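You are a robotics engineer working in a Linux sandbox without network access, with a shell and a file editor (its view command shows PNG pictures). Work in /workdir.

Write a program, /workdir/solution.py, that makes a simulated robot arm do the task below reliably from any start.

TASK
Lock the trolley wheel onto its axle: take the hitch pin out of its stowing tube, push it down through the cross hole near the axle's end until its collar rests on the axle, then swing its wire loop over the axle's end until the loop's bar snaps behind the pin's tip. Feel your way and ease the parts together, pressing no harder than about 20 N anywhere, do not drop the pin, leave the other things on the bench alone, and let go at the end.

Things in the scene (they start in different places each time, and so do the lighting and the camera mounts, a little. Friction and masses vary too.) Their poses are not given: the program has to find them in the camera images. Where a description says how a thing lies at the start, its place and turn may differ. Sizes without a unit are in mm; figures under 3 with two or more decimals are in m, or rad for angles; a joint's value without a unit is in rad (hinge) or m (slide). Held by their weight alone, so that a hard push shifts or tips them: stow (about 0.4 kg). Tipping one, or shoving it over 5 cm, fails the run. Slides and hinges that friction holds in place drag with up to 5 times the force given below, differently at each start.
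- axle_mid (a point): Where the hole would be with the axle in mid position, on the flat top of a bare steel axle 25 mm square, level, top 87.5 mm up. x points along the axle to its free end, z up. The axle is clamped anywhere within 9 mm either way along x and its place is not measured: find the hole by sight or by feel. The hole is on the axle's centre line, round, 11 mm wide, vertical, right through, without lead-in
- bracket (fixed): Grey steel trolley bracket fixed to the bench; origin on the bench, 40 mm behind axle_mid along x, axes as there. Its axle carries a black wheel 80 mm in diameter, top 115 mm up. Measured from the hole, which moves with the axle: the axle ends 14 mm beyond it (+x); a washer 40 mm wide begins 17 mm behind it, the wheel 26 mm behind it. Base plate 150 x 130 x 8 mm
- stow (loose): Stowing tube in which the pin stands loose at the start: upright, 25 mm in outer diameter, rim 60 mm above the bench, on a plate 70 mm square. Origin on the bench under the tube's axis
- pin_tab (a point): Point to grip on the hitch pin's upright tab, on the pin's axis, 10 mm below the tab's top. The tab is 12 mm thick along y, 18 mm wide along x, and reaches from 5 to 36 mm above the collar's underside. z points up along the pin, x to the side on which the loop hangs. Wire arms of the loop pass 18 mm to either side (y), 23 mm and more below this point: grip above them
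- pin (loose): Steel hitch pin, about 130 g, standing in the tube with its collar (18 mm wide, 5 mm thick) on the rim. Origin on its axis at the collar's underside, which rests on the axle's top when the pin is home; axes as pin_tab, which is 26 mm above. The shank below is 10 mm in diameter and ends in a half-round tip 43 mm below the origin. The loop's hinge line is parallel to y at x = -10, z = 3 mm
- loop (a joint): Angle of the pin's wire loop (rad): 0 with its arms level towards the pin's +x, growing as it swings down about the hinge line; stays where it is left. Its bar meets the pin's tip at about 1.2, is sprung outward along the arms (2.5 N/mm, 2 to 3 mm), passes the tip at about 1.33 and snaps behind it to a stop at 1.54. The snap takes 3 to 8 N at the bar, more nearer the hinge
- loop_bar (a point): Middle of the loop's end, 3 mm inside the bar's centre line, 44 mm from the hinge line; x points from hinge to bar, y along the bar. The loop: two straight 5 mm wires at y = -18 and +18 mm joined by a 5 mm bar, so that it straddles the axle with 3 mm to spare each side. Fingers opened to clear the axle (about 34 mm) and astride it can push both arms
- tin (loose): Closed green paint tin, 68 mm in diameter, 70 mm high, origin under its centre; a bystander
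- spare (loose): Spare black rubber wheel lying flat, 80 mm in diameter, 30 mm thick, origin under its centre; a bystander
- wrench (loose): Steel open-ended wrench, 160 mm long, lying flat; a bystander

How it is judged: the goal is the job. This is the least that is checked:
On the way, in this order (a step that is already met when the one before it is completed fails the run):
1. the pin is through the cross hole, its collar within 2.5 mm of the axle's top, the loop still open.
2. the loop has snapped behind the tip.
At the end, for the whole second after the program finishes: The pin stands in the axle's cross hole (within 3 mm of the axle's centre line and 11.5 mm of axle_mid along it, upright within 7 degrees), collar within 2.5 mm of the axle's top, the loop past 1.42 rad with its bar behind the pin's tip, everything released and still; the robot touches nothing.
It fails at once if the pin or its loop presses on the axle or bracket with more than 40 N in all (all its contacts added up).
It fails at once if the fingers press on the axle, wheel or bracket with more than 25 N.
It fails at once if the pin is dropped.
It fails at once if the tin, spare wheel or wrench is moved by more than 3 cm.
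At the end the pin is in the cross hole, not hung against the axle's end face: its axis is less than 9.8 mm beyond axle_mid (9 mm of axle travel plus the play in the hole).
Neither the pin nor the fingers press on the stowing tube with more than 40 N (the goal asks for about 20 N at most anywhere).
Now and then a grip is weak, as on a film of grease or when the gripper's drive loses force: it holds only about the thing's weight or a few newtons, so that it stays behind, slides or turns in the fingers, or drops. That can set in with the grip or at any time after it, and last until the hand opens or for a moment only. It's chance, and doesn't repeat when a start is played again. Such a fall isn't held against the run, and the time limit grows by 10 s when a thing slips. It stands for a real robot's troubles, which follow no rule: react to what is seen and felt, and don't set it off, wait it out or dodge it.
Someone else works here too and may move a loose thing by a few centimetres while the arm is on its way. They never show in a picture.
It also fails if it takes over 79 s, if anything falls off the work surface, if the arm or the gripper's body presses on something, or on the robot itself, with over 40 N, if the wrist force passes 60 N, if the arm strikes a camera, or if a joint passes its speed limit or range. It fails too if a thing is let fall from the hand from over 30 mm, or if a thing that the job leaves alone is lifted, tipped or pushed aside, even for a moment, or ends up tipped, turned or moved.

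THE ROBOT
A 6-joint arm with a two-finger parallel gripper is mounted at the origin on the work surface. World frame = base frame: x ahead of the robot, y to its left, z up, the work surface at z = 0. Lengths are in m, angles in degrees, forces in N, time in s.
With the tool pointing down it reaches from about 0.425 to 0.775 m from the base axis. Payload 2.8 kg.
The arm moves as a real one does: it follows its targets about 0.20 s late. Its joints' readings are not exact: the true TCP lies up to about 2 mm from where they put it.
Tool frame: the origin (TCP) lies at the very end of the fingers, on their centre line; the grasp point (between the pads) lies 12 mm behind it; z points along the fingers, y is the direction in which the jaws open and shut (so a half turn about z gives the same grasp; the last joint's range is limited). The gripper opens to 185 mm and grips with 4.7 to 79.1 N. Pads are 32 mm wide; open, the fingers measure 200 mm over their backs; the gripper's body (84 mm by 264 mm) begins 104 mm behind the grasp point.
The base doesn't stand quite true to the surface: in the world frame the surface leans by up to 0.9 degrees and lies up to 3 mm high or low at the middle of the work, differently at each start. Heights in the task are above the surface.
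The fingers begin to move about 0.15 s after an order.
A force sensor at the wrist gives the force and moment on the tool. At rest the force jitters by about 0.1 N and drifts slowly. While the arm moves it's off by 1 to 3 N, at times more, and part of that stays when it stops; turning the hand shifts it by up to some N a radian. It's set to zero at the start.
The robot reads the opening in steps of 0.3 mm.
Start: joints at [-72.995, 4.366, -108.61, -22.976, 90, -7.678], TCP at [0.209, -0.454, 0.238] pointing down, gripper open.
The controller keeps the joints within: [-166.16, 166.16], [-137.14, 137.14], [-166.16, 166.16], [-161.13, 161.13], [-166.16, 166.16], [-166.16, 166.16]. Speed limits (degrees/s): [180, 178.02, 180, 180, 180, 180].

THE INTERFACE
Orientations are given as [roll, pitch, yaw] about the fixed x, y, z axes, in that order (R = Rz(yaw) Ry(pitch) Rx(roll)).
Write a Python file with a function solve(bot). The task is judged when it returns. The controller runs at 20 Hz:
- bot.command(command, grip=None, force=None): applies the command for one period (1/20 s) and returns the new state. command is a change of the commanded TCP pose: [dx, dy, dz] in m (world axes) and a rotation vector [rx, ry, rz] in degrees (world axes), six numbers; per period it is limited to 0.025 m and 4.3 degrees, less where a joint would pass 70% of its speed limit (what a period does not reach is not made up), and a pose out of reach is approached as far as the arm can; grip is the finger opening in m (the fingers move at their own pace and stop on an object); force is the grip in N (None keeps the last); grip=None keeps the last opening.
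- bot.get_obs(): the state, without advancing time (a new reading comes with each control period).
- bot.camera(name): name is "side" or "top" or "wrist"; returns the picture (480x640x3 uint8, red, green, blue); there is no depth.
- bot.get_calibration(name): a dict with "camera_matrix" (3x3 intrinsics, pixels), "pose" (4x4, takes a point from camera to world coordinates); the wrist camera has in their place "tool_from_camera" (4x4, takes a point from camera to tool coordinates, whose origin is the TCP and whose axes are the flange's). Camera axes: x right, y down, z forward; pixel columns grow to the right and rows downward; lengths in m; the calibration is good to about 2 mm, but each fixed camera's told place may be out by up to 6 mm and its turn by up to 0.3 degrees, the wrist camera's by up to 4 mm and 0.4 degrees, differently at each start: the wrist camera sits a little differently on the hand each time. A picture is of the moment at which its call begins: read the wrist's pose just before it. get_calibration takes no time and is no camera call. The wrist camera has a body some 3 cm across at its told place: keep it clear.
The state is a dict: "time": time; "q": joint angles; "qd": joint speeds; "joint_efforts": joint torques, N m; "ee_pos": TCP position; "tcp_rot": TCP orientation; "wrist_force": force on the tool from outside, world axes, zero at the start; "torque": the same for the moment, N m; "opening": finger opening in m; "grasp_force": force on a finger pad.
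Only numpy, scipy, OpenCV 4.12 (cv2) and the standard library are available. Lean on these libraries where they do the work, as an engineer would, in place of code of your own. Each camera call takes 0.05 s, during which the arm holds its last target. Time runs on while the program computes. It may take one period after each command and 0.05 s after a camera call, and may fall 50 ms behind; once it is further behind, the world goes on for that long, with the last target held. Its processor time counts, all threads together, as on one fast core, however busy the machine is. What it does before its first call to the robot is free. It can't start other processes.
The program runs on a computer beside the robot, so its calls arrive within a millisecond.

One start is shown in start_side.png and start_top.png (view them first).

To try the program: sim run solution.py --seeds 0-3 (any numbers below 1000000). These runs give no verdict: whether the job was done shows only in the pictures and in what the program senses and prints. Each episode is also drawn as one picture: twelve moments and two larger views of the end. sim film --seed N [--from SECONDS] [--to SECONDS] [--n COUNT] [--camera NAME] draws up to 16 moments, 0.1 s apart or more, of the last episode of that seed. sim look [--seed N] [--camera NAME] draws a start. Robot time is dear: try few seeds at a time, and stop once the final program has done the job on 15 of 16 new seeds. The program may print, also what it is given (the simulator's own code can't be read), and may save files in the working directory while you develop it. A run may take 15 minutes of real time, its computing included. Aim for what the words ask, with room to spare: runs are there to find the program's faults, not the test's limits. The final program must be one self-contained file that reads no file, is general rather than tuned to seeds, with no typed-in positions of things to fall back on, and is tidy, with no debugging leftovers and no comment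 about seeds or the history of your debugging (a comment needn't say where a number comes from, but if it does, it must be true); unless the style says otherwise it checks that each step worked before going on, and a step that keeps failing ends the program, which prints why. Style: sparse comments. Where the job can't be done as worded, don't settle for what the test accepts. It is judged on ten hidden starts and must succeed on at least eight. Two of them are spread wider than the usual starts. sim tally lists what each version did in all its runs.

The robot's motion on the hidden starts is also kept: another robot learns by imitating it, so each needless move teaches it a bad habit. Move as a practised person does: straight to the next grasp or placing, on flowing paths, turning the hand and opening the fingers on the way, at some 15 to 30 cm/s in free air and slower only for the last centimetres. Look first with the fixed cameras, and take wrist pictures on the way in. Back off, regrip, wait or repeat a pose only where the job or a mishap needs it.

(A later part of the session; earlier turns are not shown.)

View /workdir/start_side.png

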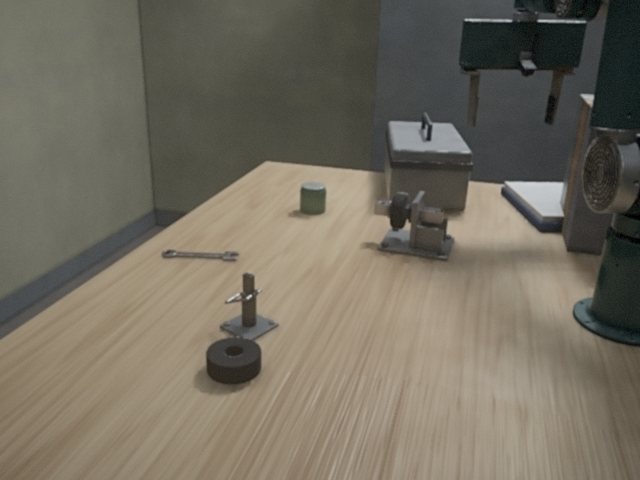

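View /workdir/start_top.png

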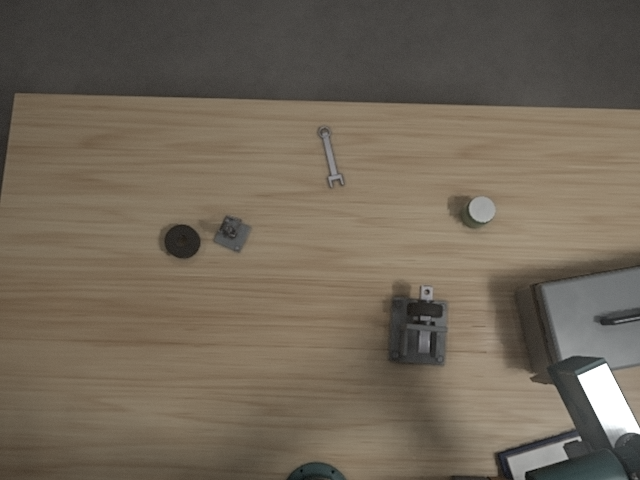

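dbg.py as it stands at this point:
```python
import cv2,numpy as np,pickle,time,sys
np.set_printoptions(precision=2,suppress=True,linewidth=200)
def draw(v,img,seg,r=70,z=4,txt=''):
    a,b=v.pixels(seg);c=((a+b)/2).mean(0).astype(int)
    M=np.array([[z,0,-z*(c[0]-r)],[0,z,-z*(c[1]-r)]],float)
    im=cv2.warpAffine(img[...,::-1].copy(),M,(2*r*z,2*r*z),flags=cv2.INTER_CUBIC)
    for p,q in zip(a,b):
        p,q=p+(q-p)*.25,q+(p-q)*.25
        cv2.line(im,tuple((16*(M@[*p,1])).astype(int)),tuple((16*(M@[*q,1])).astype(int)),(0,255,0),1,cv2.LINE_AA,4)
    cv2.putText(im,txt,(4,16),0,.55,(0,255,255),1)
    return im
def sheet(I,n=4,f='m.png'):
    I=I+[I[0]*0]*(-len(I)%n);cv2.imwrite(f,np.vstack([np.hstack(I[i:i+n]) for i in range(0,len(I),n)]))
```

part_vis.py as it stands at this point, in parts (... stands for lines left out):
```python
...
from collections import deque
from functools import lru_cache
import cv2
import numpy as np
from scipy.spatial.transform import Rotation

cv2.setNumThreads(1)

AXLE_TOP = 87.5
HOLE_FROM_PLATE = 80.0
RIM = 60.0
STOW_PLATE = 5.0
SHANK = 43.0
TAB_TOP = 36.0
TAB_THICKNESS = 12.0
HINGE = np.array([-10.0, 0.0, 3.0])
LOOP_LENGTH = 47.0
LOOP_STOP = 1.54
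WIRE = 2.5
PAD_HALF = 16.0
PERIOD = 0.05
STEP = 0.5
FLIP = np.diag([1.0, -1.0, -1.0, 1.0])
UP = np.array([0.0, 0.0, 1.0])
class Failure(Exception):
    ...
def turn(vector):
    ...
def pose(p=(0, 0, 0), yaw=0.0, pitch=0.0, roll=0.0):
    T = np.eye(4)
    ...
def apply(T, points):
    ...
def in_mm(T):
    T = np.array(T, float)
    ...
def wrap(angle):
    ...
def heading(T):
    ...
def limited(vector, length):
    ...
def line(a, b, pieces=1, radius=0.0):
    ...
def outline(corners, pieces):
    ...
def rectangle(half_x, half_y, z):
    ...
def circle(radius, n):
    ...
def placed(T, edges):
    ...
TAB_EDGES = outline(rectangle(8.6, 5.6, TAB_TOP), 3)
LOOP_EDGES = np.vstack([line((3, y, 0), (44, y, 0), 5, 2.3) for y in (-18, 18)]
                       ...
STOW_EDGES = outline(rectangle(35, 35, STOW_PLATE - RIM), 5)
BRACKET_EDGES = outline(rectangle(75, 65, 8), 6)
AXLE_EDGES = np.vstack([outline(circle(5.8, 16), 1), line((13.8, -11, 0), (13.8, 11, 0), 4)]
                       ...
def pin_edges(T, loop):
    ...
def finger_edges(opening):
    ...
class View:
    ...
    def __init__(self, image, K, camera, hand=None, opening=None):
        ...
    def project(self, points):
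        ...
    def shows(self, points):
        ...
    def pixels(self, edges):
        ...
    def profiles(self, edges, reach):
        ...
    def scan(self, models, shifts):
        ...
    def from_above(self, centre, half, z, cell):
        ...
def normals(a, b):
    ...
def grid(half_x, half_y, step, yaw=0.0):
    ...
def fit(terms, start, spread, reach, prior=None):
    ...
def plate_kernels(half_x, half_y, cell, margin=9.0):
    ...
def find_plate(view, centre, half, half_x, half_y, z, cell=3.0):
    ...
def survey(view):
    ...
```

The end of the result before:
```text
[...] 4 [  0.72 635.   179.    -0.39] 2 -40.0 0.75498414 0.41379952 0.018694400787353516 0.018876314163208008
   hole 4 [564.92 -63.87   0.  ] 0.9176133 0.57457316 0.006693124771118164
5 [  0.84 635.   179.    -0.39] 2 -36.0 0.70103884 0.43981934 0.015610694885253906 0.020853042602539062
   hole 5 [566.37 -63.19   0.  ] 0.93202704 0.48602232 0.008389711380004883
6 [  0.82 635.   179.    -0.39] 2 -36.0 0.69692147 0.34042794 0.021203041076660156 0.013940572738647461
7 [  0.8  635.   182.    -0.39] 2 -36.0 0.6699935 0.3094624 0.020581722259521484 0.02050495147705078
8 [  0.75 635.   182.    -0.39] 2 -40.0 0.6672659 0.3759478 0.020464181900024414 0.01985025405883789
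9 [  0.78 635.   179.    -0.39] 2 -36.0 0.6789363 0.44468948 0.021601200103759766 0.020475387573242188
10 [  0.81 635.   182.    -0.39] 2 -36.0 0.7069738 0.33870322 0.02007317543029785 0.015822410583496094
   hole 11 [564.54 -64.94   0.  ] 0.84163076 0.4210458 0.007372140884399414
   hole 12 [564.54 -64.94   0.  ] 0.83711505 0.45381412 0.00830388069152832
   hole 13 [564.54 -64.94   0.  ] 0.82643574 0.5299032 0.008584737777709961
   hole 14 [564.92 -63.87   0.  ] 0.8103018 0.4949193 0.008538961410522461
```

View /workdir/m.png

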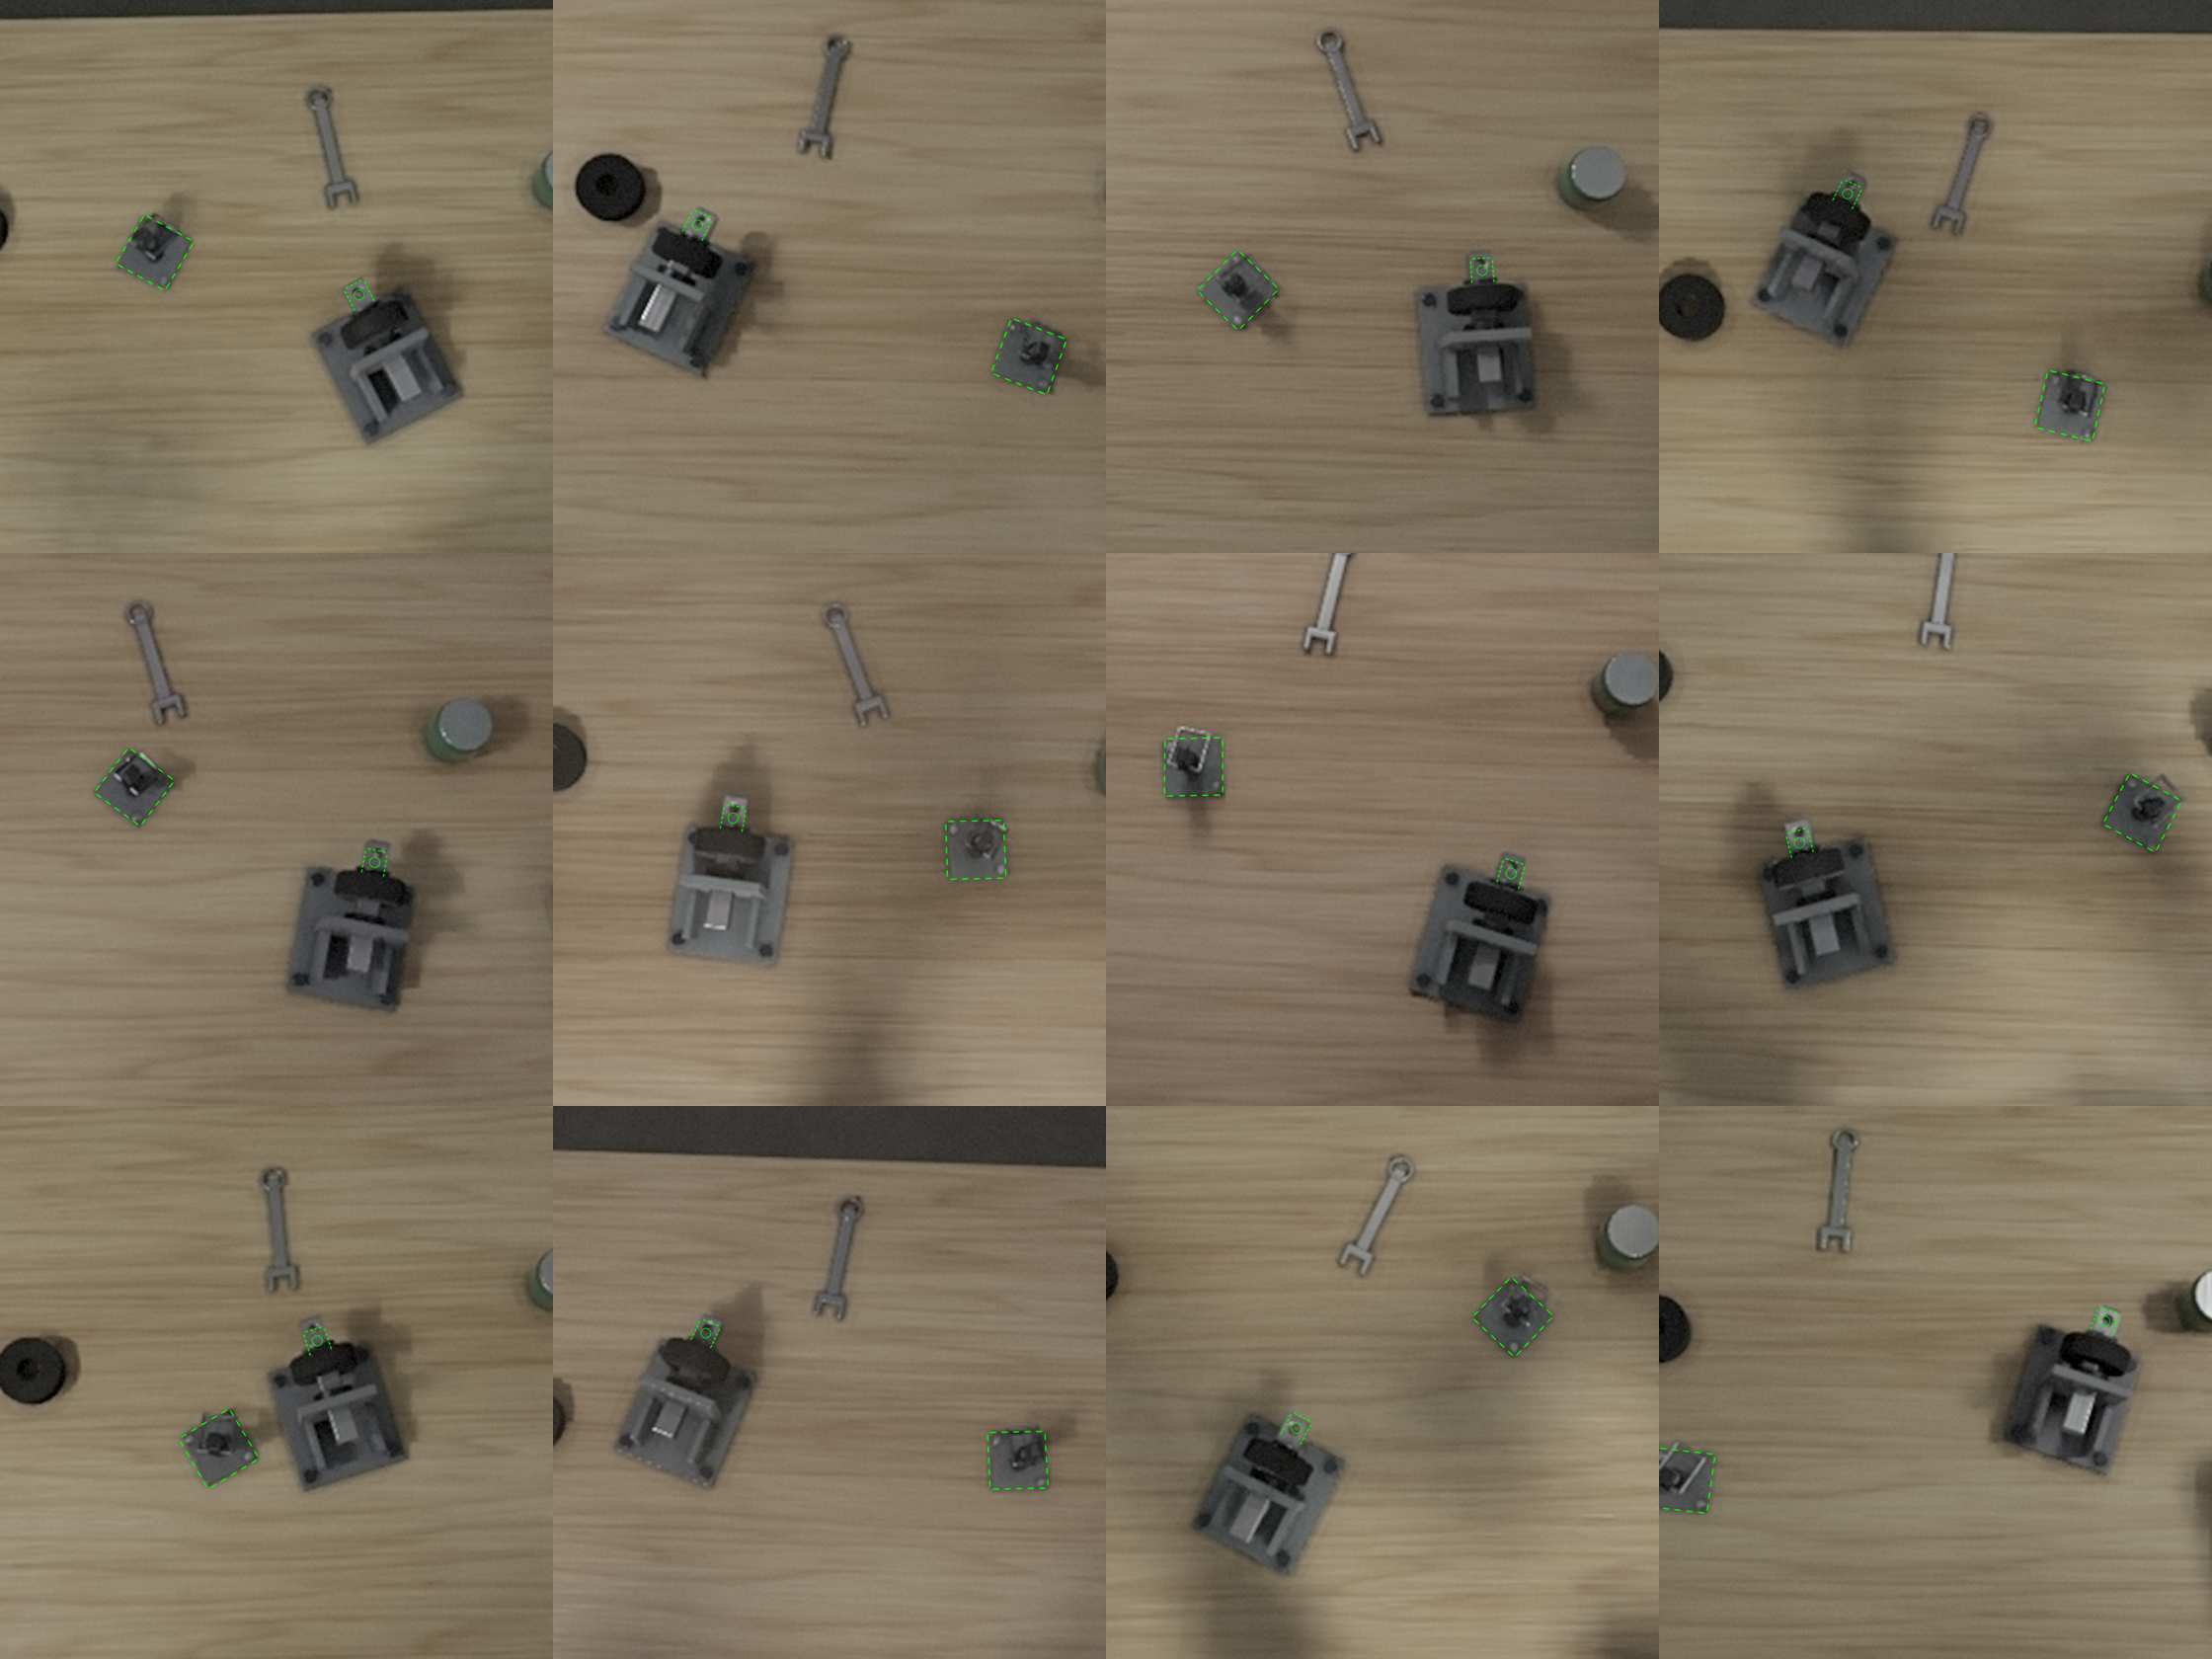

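```bash
cd /workdir; sed -i 's/^HOLE_FROM_PLATE = 80.0/HOLE_FROM_PLATE = 85.0/' part_vis.py
cat > part_act.py <<'E'


# ---------------------------------------------------------------- the arm

class Arm:
    """Follows a smooth reference, one period per step, and gives each period's spare time to `job`."""

    SPEED, ACCELERATION, TURN_RATE, LAG, NEAREST = 250.0, 700.0, 1.2, 0.2, 455.0

    def __init__(self, bot):
        self.bot = bot
        self.read(bot.get_obs())
        self.p, self.angles = self.hand[:3, 3].copy(), np.array([heading(self.hand), 0.0])
        self.v, self.w, self.trim = np.zeros(3), np.zeros(2), np.zeros(3)
        self.sent, self.sent_time = pose(self.p, *self.angles), self.time
        self.history = deque([(self.time, self.sent)], 12)
        self.forces = deque([self.force], 6)
        self.opening_target, self.job = self.opening, None

    def read(self, state):
        self.time, self.force = state["time"], np.array(state["wrist_force"])
        self.opening, self.grasp_force = 1000 * state["opening"], state["grasp_force"]
        tool = pose(1000 * np.array(state["ee_pos"]))
        tool[:3, :3] = Rotation.from_euler("xyz", state["tcp_rot"], degrees=True).as_matrix()
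        self.hand = tool @ FLIP

    def step(self, v=(0, 0, 0), w=(0, 0), trim_at=None):
        """One period at velocity v and yaw and pitch rates w, correcting sideways drift at hand point trim_at."""
        self.read(self.bot.get_obs())
        dt = np.clip(self.time - self.sent_time, PERIOD, 2 * PERIOD)
        self.v = self.v + limited(v - self.v, self.ACCELERATION * dt)
        self.w = self.w + limited(w - self.w, 4.0 * dt)
        self.p, self.angles = self.p + self.v * dt, self.angles + self.w * dt
        self.history.append((self.time, pose(self.p, *self.angles)))
        if trim_at is not None and np.hypot(*self.v[:2]) < 25:
            due = min(self.history, key=lambda h: abs(self.time - self.LAG - h[0]))[1]
            error = (apply(due, trim_at) - apply(self.hand, trim_at)) * (1, 1, 0)
            self.trim = limited(self.trim + 2.5 * dt * limited(error, 1.5), 4.0)
        target = pose(self.p + self.trim, *self.angles)
        move = limited(target[:3, 3] - self.sent[:3, 3], 24.5)
        spin = limited(cv2.Rodrigues(target[:3, :3] @ self.sent[:3, :3].T)[0].ravel(), np.radians(4.2))
        self.sent[:3, 3] += move
        self.sent[:3, :3] = turn(spin) @ self.sent[:3, :3]
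        self.sent_time = self.time
        self.read(self.bot.command([*move / 1000, *np.degrees(spin)], grip=self.opening_target / 1000, force=GRIP_FORCE))
        self.forces.append(self.force)
        if self.job:
            next(self.job, None)

    def towards(self, goal, yaw=None, pitch=0.0, speed=SPEED, climb=200.0):
        """Velocity and turn rates that arrive at goal, keeping out of the unreachable zone near the base."""
        gap = goal - self.p
        distance = np.hypot(*gap[:2])
        ahead = self.p[:2] + limited(gap[:2], 150)
        ahead *= max(1.0, min(self.NEAREST, np.hypot(*goal[:2])) / np.linalg.norm(ahead))
        pace = min(speed, braking(distance))
        v = np.r_[limited((ahead - self.p[:2]) * 1e6, pace), np.sign(gap[2]) * min(climb, braking(abs(gap[2])))]
        swing = np.array([0.0 if yaw is None else wrap(yaw - self.angles[0]), pitch - self.angles[1]])
        return limited(v, 1.12 * self.SPEED), limited(swing * np.clip(1.5 * speed / max(distance, 1), 0.8, 6), self.TURN_RATE)

    def move(self, goal, yaw=None, tolerance=1.0, **pace):
        while np.linalg.norm(goal - self.p) > tolerance:
            self.step(*self.towards(goal, yaw, **pace))

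    def hold(self, duration):
        end = self.time + duration
        while self.time < end - 1e-6:
            self.step()

    def resting_force(self):
        return np.median(self.forces, 0)


def braking(distance, rate=450.0, gain=7.0):
    return np.sqrt(2 * rate * distance + (rate / gain) ** 2) - rate / gain


# ---------------------------------------------------------------- tracking with the wrist camera

PIN_YAWS, PIN_LOOPS = np.radians(np.arange(-180, 180, 4)), np.array([0.1, 0.3, 0.5, 0.7])
PIN_MODELS = np.array([[pin_edges(pose(yaw=yaw), loop) for yaw in PIN_YAWS] for loop in PIN_LOOPS])


class Eyes:
    """Keeps the estimates of stow, pin and hole. The generators do one period's computing per item."""

    def __init__(self, bot, arm):
        self.bot, self.arm = bot, arm
        top = bot.get_calibration("top")
        wrist = bot.get_calibration("wrist")
        self.K = np.array(wrist["camera_matrix"])
        self.told = self.mount = FLIP @ in_mm(wrist["tool_from_camera"])
        self.finger_views = []
        self.look_at_fingers()
        self.hole, self.stow = survey(View(bot.camera("top"), np.array(top["camera_matrix"]), in_mm(top["pose"])))
        self.pin, self.loop, self.pin_time, self.pin_views = None, 0.4, -np.inf, deque(maxlen=3)
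        self.hole_views, self.hole_time = deque(maxlen=4), -np.inf
        self.held, self.held_quality = None, 0.0

    def look(self):
        arm = self.arm
        arm.read(self.bot.get_obs())
        view = View(self.bot.camera("wrist"), self.K, arm.hand @ self.mount, arm.hand, arm.opening)
        view.time = arm.time
        return view

    def look_at_fingers(self):
        self.arm.read(self.bot.get_obs())
        self.finger_views.append(View(self.bot.camera("wrist"), self.K, self.told, opening=self.arm.opening))

    def calibrate(self):
        """Finds how the camera really sits on the hand from the fingers, seen wide open and half shut."""
        def mount(p):
            return pose(p[:3]) @ self.told @ pose(yaw=p[3])

        while abs(self.arm.opening - self.arm.opening_target) > 1.5:
            yield
        self.look_at_fingers()
        terms = [(v, lambda p, e=finger_edges(v.opening): placed(self.told @ np.linalg.inv(mount(p)), e))
                 for v in self.finger_views]
        p, quality = fit(terms, np.zeros(4), (2.5, 2.5, 2.5, 0.004), 15)
        log('cal', p, quality)
        self.mount = mount(p)
        yield

    def watch_stow(self):
        if self.mount is self.told:
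            yield from self.calibrate()
        while True:
            ahead = View(np.zeros((480, 640, 3), np.uint8), self.K, self.arm.hand @ self.mount)
            if ahead.shows(self.stow[:3] + rectangle(45, 45, -30)) == 1:
                yield from self.locate_pin(self.look())
            yield

    def locate_pin(self, view):
        score, x, y, yaw = find_plate(view, self.stow, 111, 35, 35, self.stow[2] - RIM + STOW_PLATE)
        if score < 0.45:
            log('noplate', score)
            return
        stow, quality = fit([(view, lambda p: placed(pose(p[:3], p[3]), STOW_EDGES))],
                            (x, y, self.stow[2], yaw), (2, 2, 1, 0.05), 7)
        if np.hypot(*(stow - self.stow)[:2]) > 4:
            self.pin_views.clear()
        self.stow = stow
        yield
        scores = view.scan((PIN_MODELS + np.r_[stow[:3], stow[:3], 0]).reshape(-1, *PIN_MODELS.shape[2:]),
                           grid(1, 1, 1)).max(1).reshape(PIN_MODELS.shape[:2])
        i, j = np.unravel_index(scores.argmax(), scores.shape)
        log('stow', score, stow, quality, scores.max(), PIN_YAWS[j], PIN_LOOPS[i])
        if scores.max() < 0.42:
            return
        if self.pin is not None and abs(wrap(PIN_YAWS[j] - self.pin[3])) > 0.2:
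            self.pin_views.clear()
        self.pin_views.append(view)
        yield

        def model(p):
            return np.vstack([pin_edges(pose(p[:3], p[3]), p[4]), placed(pose(p[:3] + (p[6], p[7], 0), p[5]), STOW_EDGES)])

        p, quality = fit([(v, model) for v in self.pin_views], (*stow[:3], PIN_YAWS[j], PIN_LOOPS[i], stow[3], 0, 0),
                         (1, 1, 2, 0.04, 0.08, 0.015, 0.3, 0.3), 6)
        log('pin', p, quality, view=view, edges=model(p))
        self.pin, self.loop, self.stow[2], self.pin_time = p[:4], p[4], p[2], view.time

    def watch_carry(self):
        while True:
            view = self.look()
            self.locate_held(view)
            yield
            yield from self.locate_hole(view)
            yield

    def locate_held(self, view):
        def model(p):
            return pin_edges(view.hand @ pose(p[:3], p[3]), p[4])
        p, q = fit([(view, model)], (*self.held[:3, 3], 0, self.loop), (1.5, 0.5, 1.5, 0.01, 0.04), 8)
        log('held', p, q, view.scan(model(p)[None], np.zeros((1, 3)))[0, 0], view=view, edges=model(p))

    def locate_hole(self, view):
        edges = placed(pose(self.hole[:3], self.hole[3]), AXLE_EDGES)
        if view.shows(edges[:, :3]) < 0.8:
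            return
        shifts = grid(4, 4, 0.5) if len(self.hole_views) > 1 else grid(26, 18, 0.8, self.hole[3])
        scores = view.scan(edges[None], shifts)[0]
        shift = shifts[scores.argmax()]
        log('holescan', scores.max(), shift)
        if scores.max() < 0.55:
            return
        if np.linalg.norm(shift) > 4:
            self.hole_views.clear()
        self.hole_views.append(view)
        yield
        self.hole, quality = fit([(v, lambda p: placed(pose(p[:3], p[3]), AXLE_EDGES)) for v in self.hole_views],
                                 self.hole + np.r_[shift, 0], (1, 1, 2, 0.015), 5)
        self.hole_time = view.time
        log('hole', self.hole, quality, view=view, edges=placed(pose(self.hole[:3], self.hole[3]), AXLE_EDGES))


# ---------------------------------------------------------------- the job

GRIP_FORCE = 20.0
GRIP_HEIGHT = 13.0
OPEN, ASTRIDE = 38.0, 32.0


def take_pin(arm, eyes):
    arm.opening_target, arm.job = OPEN, eyes.watch_stow()
    deadline = arm.time + 9
    while True:
        seen = arm.time - eyes.pin_time < 0.9 and len(eyes.pin_views) > 1
        x, y, z, yaw = eyes.pin if eyes.pin is not None else (*eyes.stow[:3], 0.0)
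        if not eyes.pin_views:
            x, y = eyes.stow[:2]
        miss = np.hypot(x - arm.p[0], y - arm.p[1]) + 40 * abs(wrap(yaw - arm.angles[0]))
        height = np.interp(miss, (4, 8, 30, 200), (GRIP_HEIGHT, 50, 90, 180))
        if not seen and arm.p[2] > z + TAB_TOP:
            height = max(height, 70)
        if arm.p[2] < z + TAB_TOP - 8:
            arm.job = None
        if seen or arm.job is None:
            if miss < 1 and arm.hand[2, 3] < z + GRIP_HEIGHT + 5:
                break
        if arm.time > deadline:
            raise Failure("the pin could not be found in its tube")
        arm.step(*arm.towards(np.array([x, y, z + height]), yaw, climb=160), trim_at=(0, 0, 0))
    arm.job, arm.opening_target = None, 0.0
    log('close')
    deadline = arm.time + 1.5
    while arm.time < deadline and not (arm.opening < TAB_THICKNESS + 1.5 and arm.grasp_force > 0.7 * GRIP_FORCE):
        arm.step(*arm.towards(np.array([x, y, z + GRIP_HEIGHT]), yaw), trim_at=(0, 0, 0))
    inside = apply(np.linalg.inv(arm.hand), eyes.pin[:3])
    log('gripped', inside, arm.opening, arm.grasp_force)
    eyes.held = pose((inside[0], 0, inside[2]))


def carry_pin(arm, eyes):
    arm.job = eyes.watch_carry()
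    start = arm.p.copy()
    free = start[2] + SHANK + 4
    while True:
        tip = apply(eyes.held, (0, 0, -SHANK))
        goal = eyes.hole[:3] - apply(pose(yaw=eyes.hole[3]), tip)
        miss = np.hypot(*(goal - arm.p)[:2]) + 40 * abs(wrap(eyes.hole[3] - arm.angles[0]))
        height = np.interp(miss, (1.5, 4, 20, 50), (0, 16, 38, 48))
        if len(eyes.hole_views) < 2:
            height = max(height, 40)
        if arm.p[2] < free + 8 and np.hypot(*(arm.p - start)[:2]) < 5:
            arm.step((0, 0, 170))
            continue
        if arm.p[2] < goal[2] + 8:
            break
        arm.step(*arm.towards(goal + height * UP, eyes.hole[3], climb=150), trim_at=tip)
    arm.job = None


def insert_pin(arm, eyes):
    log('insert')
    tip = apply(eyes.held, (0, 0, -SHANK))
    goal = eyes.hole[:3] - apply(pose(yaw=eyes.hole[3]), tip)
    zero = arm.resting_force()
    touched = False
    deadline = arm.time + 12
    while arm.time < deadline:
        depth = eyes.hole[2] - apply(arm.hand, tip)[2]
        if depth < -3:
            zero = arm.resting_force()
        f = arm.force - zero
        side = f[:2] - limited(f[:2], 0.8)
        touched |= depth > -3 and np.linalg.norm(f) > 1.5
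        v, w = arm.towards(goal, eyes.hole[3])
        if touched:
            v[:2] = limited(1.0 * side, 6)
        v[2] = -np.interp(depth, (4, 10, 30, 36), (12, 30, 30, 10)) * np.clip(1 - f[2] / 6, -0.5, 1)
        if depth > SHANK - 4 and f[2] > 4 or depth > SHANK + 5:
            break
        arm.step(v, w, trim_at=None if touched else tip)
        log('ins', depth, f, (apply(arm.hand, tip) - eyes.hole[:3])[:2], arm.p + arm.trim - arm.hand[:3, 3])
    else:
        raise Failure('stuck')
    for k in range(6):
        arm.step()
        log('seat', eyes.hole[2] - apply(arm.hand, tip)[2], arm.force - zero, (apply(arm.hand, tip) - eyes.hole[:3])[:2], arm.p + arm.trim - arm.hand[:3, 3])
    return pose(apply(arm.hand, eyes.held[:3, 3]), eyes.hole[3])


def snap_loop(arm, eyes, seat):
    def tcp(angle, radius=38.0):
        return apply(seat, HINGE + apply(pose(pitch=angle), (radius, 0, WIRE)) + (PAD_HALF, 0, 0))

    arm.opening_target = ASTRIDE
    while arm.opening < TAB_THICKNESS + 6:
        arm.step()
    eyes.locate_held(eyes.look())
    angle = eyes.loop - 0.2
    arm.move(tcp(angle), tolerance=4)
    zero = arm.resting_force()
    while angle < LOOP_STOP + 0.15:
        f = (arm.force - zero) @ seat[:3, :3]
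        edge = apply(np.linalg.inv(seat), apply(arm.hand, (-PAD_HALF, 0, 0))) - HINGE
        now = np.arctan2(-edge[2], edge[0]) + np.arcsin(WIRE / np.hypot(edge[0], edge[2]))
        log('loop', angle, now, f, edge)
        if np.linalg.norm(f) > 13:
            break
        angle += PERIOD * np.interp(angle, (0.9, 1.15), (1.0, 0.3))
        arm.step((tcp(angle) - arm.p) / PERIOD * 0.7)
    arm.move(arm.p + apply(pose(yaw=eyes.hole[3]), (12, 0, 6)), tolerance=5)
    arm.move(apply(seat, (30, 0, 60)))
    arm.hold(0.3)
    eyes.look()


def solve(bot):
    arm = Arm(bot)
    try:
        eyes = Eyes(bot, arm)
        log('survey', eyes.hole, eyes.stow)
        take_pin(arm, eyes)
        carry_pin(arm, eyes)
        seat = insert_pin(arm, eyes)
        snap_loop(arm, eyes, seat)
    except Failure as reason:
        print("Stopped:", reason)


plate_kernels(35, 35, 3.0)
plate_kernels(75, 65, 4.0)
E
cat > part_log.py <<'E'


import pickle, os, time as _time, traceback
LOG, STATES, PICS, CMDS = [], [], [], []
def log(name, *a, view=None, edges=None):
    pic = None
    if view is not None:
        pic = (view.raw, view.K, view.camera, edges)
    LOG.append((STATES[-1]['time'] if STATES else 0, name, [np.array(x) if isinstance(x, np.ndarray) else x for x in a], pic))
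_vi = View.__init__
def _init(self, image, *a, **k):
    _vi(self, image, *a, **k); self.raw = image
View.__init__ = _init
class Rec:
    def __init__(s, b): s.b = b
    def command(s, c, **k):
        o = s.b.command(c, **k); STATES.append(o); CMDS.append((c, k)); return o
    def get_obs(s): return s.b.get_obs()
    def camera(s, n):
        o = s.b.get_obs(); im = s.b.camera(n); PICS.append((n, o, im)); return im
    def get_calibration(s, n): return s.b.get_calibration(n)
_solve = solve
def solve(bot):
    try:
        _solve(Rec(bot))
    except Exception:
        traceback.print_exc()
        print(traceback.format_exc())
    finally:
        n = 0
        while True:
            try:
                f = open('d/r%d.pkl' % n, 'xb'); break
            except FileExistsError:
                n += 1
        pickle.dump(dict(log=LOG, states=STATES, pics=PICS, cmds=CMDS, cal={c: bot.get_calibration(c) for c in ('top', 'side', 'wrist')}), f); f.close()
        print('record', n)
E
cat > show.py <<'E'
from dbg import *
from part_vis import View
D=pickle.load(open('d/r%s.pkl'%sys.argv[1],'rb'));O=[]
skip=sys.argv[2].split(',') if len(sys.argv)>2 else []
for t,n,a,pic in D['log']:
    if n not in skip: print('%.2f'%t,n,*[('%.2f'%x if isinstance(x,(float,np.floating)) else x) for x in a])
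    if pic: O.append(draw(View(*pic[:3]),pic[0],pic[3],*((40,5) if n=='hole' else (100,2)),txt='%s %.2f'%(n,t)))
sheet(O,5)
E
cat part_vis.py part_act.py part_log.py > dev.py; sim run dev.py --seeds 1-1 && python3 show.py 0
```

```text
seed 1: ran (12.2 s)
  peaks (forces smoothed over 0.04 s; joint_speed as a share of its limit): {'wrist_N': 3.57, 'joint_speed': 0.44}
  printed:
    record 0
seed 1 drawn, picture: /workdir/pics/film_3_1.png
1 run
0.00 survey [562.11 -53.16  87.5    0.44] [630.   189.    60.    -0.52]
1.15 cal [ 2.88 -2.89 -4.36  0.  ] 1.48
2.60 stow 0.72 [634.48 177.18  59.9   -0.44] 0.62 0.70 -0.56 0.50
2.65 pin [635.76 177.03  60.11  -0.59   0.49  -0.45  -0.15  -0.04] 0.59
2.80 stow 0.74 [635.39 178.81  59.97  -0.42] 0.58 0.65 -0.70 0.30
2.85 pin [635.36 179.75  56.63  -0.67   0.39  -0.43   0.05   0.06] 0.55
3.00 stow 0.82 [635.41 179.83  56.59  -0.48] 0.64 0.63 -0.70 0.30
3.05 pin [635.42 180.16  55.6   -0.67   0.38  -0.47   0.05  -0.04] 0.53
3.20 stow 0.85 [635.32 179.86  55.57  -0.45] 0.71 0.69 -0.70 0.10
3.25 pin [635.64 180.39  53.27  -0.7    0.28  -0.46  -0.15   0.29] 0.50
3.40 stow 0.86 [634.58 180.46  53.3   -0.44] 0.73 0.73 -0.70 0.10
3.45 pin [635.42 180.49  52.45  -0.7    0.21  -0.46  -0.12   0.02] 0.50
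3.60 stow 0.80 [634.36 180.66  52.62  -0.44] 0.71 0.65 -0.70 0.10
3.65 pin [635.55 180.44  53.68  -0.7    0.19  -0.45  -0.16  -0.2 ] 0.52
3.80 stow 0.76 [634.56 180.25  53.49  -0.44] 0.61 0.67 -0.70 0.50
3.85 pin [635.9  180.01  54.73  -0.66   0.45  -0.45  -0.21  -0.1 ] 0.57
4.00 stow 0.69 [634.61 180.25  54.41  -0.44] 0.65 0.65 -0.70 0.50
4.45 close
4.80 gripped [  0.78  -0.62 -14.37] 11.86 19.94
4.85 held [  1.11  -0.11 -13.46  -0.     0.39] 0.64 0.41
5.00 held [  1.13  -0.17 -13.63  -0.     0.4 ] 0.63 0.44
5.15 held [  1.85  -0.11 -13.92  -0.     0.44] 0.65 0.43
5.25 insert
5.30 seat 44.90 [-0.5  -0.77 -1.39] [ 71.5  233.26] [ 2.21 -0.2  36.23]
5.35 seat 36.83 [-0.48 -1.   -1.87] [ 71.33 233.18] [ 2.33 -0.13 33.17]
5.40 seat 28.20 [-0.52 -0.53 -1.69] [ 71.7  233.26] [ 2.02 -0.2  27.78]
5.45 seat 19.99 [ 0.18  0.02 -0.78] [ 72.43 233.38] [ 1.41 -0.3  21.08]
5.50 seat 13.18 [-0.15 -0.39 -0.1 ] [ 72.98 233.52] [ 0.96 -0.42 14.26]
5.55 seat 8.12 [ 0.33 -0.16  0.02] [ 73.29 233.54] [ 0.71 -0.43  9.2 ]
5.80 held [  1.74  -0.29 -14.93   0.01   0.46] 0.24 0.23
6.40 loop 0.25 0.09 [ 0.22  0.35 -0.03] [34.64 12.25 -0.47]
6.45 loop 0.30 0.12 [ 0.18 -0.21 -0.49] [37.26 12.71 -1.88]
6.50 loop 0.35 0.14 [-0.16 -0.35 -0.18] [39.49 13.14 -3.01]
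6.55 loop 0.40 0.16 [0.29 0.36 0.6 ] [41.51 13.45 -4.05]
6.60 loop 0.45 0.19 [0.24 0.01 0.23] [42.71 13.76 -5.62]
6.65 loop 0.50 0.24 [ 0.06 -0.27  0.38] [42.82 14.18 -7.84]
6.70 loop 0.55 0.28 [-1.21 -0.22 -0.64] [42.91 14.37 -9.77]
6.75 loop 0.60 0.28 [ 0.14 -0.12 -0.03] [ 44.16  14.09 -10.3 ]
6.80 loop 0.65 0.29 [0.23 0.03 0.24] [ 45.12  13.86 -10.7 ]
6.85 loop 0.70 0.32 [0.16 0.06 0.28] [ 44.88  13.91 -12.06]
6.90 loop 0.75 0.37 [-0.14 -0.18 -0.07] [ 43.75  14.22 -14.25]
6.95 loop 0.80 0.43 [-0.61  0.34  0.09] [ 42.44  14.55 -16.52]
7.00 loop 0.85 0.48 [-0.33 -0.1  -0.13] [ 41.11  14.9  -18.69]
7.05 loop 0.90 0.53 [ 0.03 -0.26 -0.23] [ 39.87  15.21 -20.65]
7.10 loop 0.95 0.58 [-0.33  0.14  0.21] [ 38.68  15.54 -22.48]
7.15 loop 0.99 0.64 [-0.05  0.48  0.2 ] [ 37.36  15.88 -24.44]
7.20 loop 1.03 0.69 [-0.44  0.14 -0.15] [ 35.93  16.22 -26.46]
7.25 loop 1.06 0.75 [-0.31  0.23 -0.13] [ 34.44  16.59 -28.51]
7.30 loop 1.09 0.80 [-0.41 -0.24 -0.45] [ 32.91  16.67 -30.49]
7.35 loop 1.11 0.84 [-0.27 -0.06  0.68] [ 31.69  16.46 -31.78]
7.40 loop 1.13 0.87 [ 0.18 -0.23  0.19] [ 30.49  16.12 -32.57]
7.45 loop 1.15 0.89 [1.68 0.64 1.6 ] [ 29.58  15.75 -32.8 ]
7.50 loop 1.16 0.90 [1.21 0.7  0.07] [ 29.01  15.44 -32.63]
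7.55 loop 1.18 0.92 [1.4  0.65 1.1 ] [ 28.24  15.2  -32.71]
7.60 loop 1.19 0.93 [1.65 0.74 1.3 ] [ 27.64  14.95 -32.68]
7.65 loop 1.21 0.94 [1.72 0.49 1.95] [ 27.1   14.77 -32.71]
7.70 loop 1.22 0.95 [2.02 0.54 2.66] [ 26.63  14.58 -32.72]
7.75 loop 1.24 0.96 [2.01 0.38 3.05] [ 26.19  14.44 -32.73]
7.80 loop 1.25 0.97 [1.93 0.59 3.02] [ 25.59  14.39 -32.98]
7.85 loop 1.27 0.99 [1.89 0.84 2.32] [ 24.9   14.34 -33.37]
7.90 loop 1.28 1.01 [1.88 0.44 2.14] [ 24.23  14.31 -33.75]
7.95 loop 1.30 1.03 [2.1  0.28 2.13] [ 23.56  14.29 -34.16]
8.00 loop 1.31 1.04 [1.93 0.49 2.21] [ 22.94  14.3  -34.49]
8.05 loop 1.33 1.06 [1.86 0.68 1.86] [ 22.37  14.26 -34.72]
8.10 loop 1.34 1.07 [1.8  0.45 2.14] [ 21.83  14.29 -34.95]
8.15 loop 1.36 1.09 [2.01 0.25 2.07] [ 21.31  14.26 -35.11]
8.20 loop 1.37 1.10 [2.19 0.54 1.73] [ 20.77  14.27 -35.29]
8.25 loop 1.39 1.11 [1.74 0.45 1.82] [ 20.22  14.28 -35.47]
8.30 loop 1.40 1.13 [1.8  0.45 2.09] [ 19.65  14.26 -35.66]
8.35 loop 1.42 1.14 [1.78 0.29 1.88] [ 19.15  14.28 -35.78]
8.40 loop 1.43 1.16 [2.04 0.18 2.  ] [ 18.59  14.3  -35.92]
8.45 loop 1.45 1.17 [2.08 0.26 1.68] [ 18.04  14.3  -36.07]
8.50 loop 1.46 1.18 [2.08 0.2  1.87] [ 17.48  14.32 -36.25]
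8.55 loop 1.48 1.20 [1.93 0.41 1.92] [ 16.91  14.29 -36.36]
8.60 loop 1.49 1.21 [1.9  0.57 1.71] [ 16.34  14.31 -36.48]
8.65 loop 1.51 1.23 [1.83 0.32 1.78] [ 15.79  14.32 -36.58]
8.70 loop 1.52 1.24 [1.86 0.23 1.74] [ 15.23  14.32 -36.7 ]
8.75 loop 1.54 1.25 [2.05 0.14 1.85] [ 14.66  14.33 -36.82]
8.80 loop 1.55 1.27 [1.88 0.2  1.68] [ 14.12  14.29 -36.86]
8.85 loop 1.57 1.28 [1.97 0.06 1.82] [ 13.52  14.33 -36.98]
8.90 loop 1.58 1.30 [1.79 0.15 1.76] [ 12.97  14.3  -37.02]
8.95 loop 1.60 1.31 [1.83 0.21 1.61] [ 12.42  14.34 -37.08]
9.00 loop 1.61 1.33 [1.86 0.07 1.67] [ 11.82  14.31 -37.15]
9.05 loop 1.63 1.34 [2.08 0.   1.57] [ 11.25  14.31 -37.21]
9.10 loop 1.64 1.36 [ 1.82 -0.    1.64] [ 10.68  14.32 -37.23]
9.15 loop 1.66 1.37 [ 1.99 -0.01  1.91] [ 10.11  14.31 -37.26]
9.20 loop 1.67 1.39 [2.05 0.04 1.83] [  9.55  14.29 -37.27]
9.25 loop 1.69 1.40 [2.21 0.05 1.83] [  8.98  14.31 -37.29]
```

View /workdir/m.png

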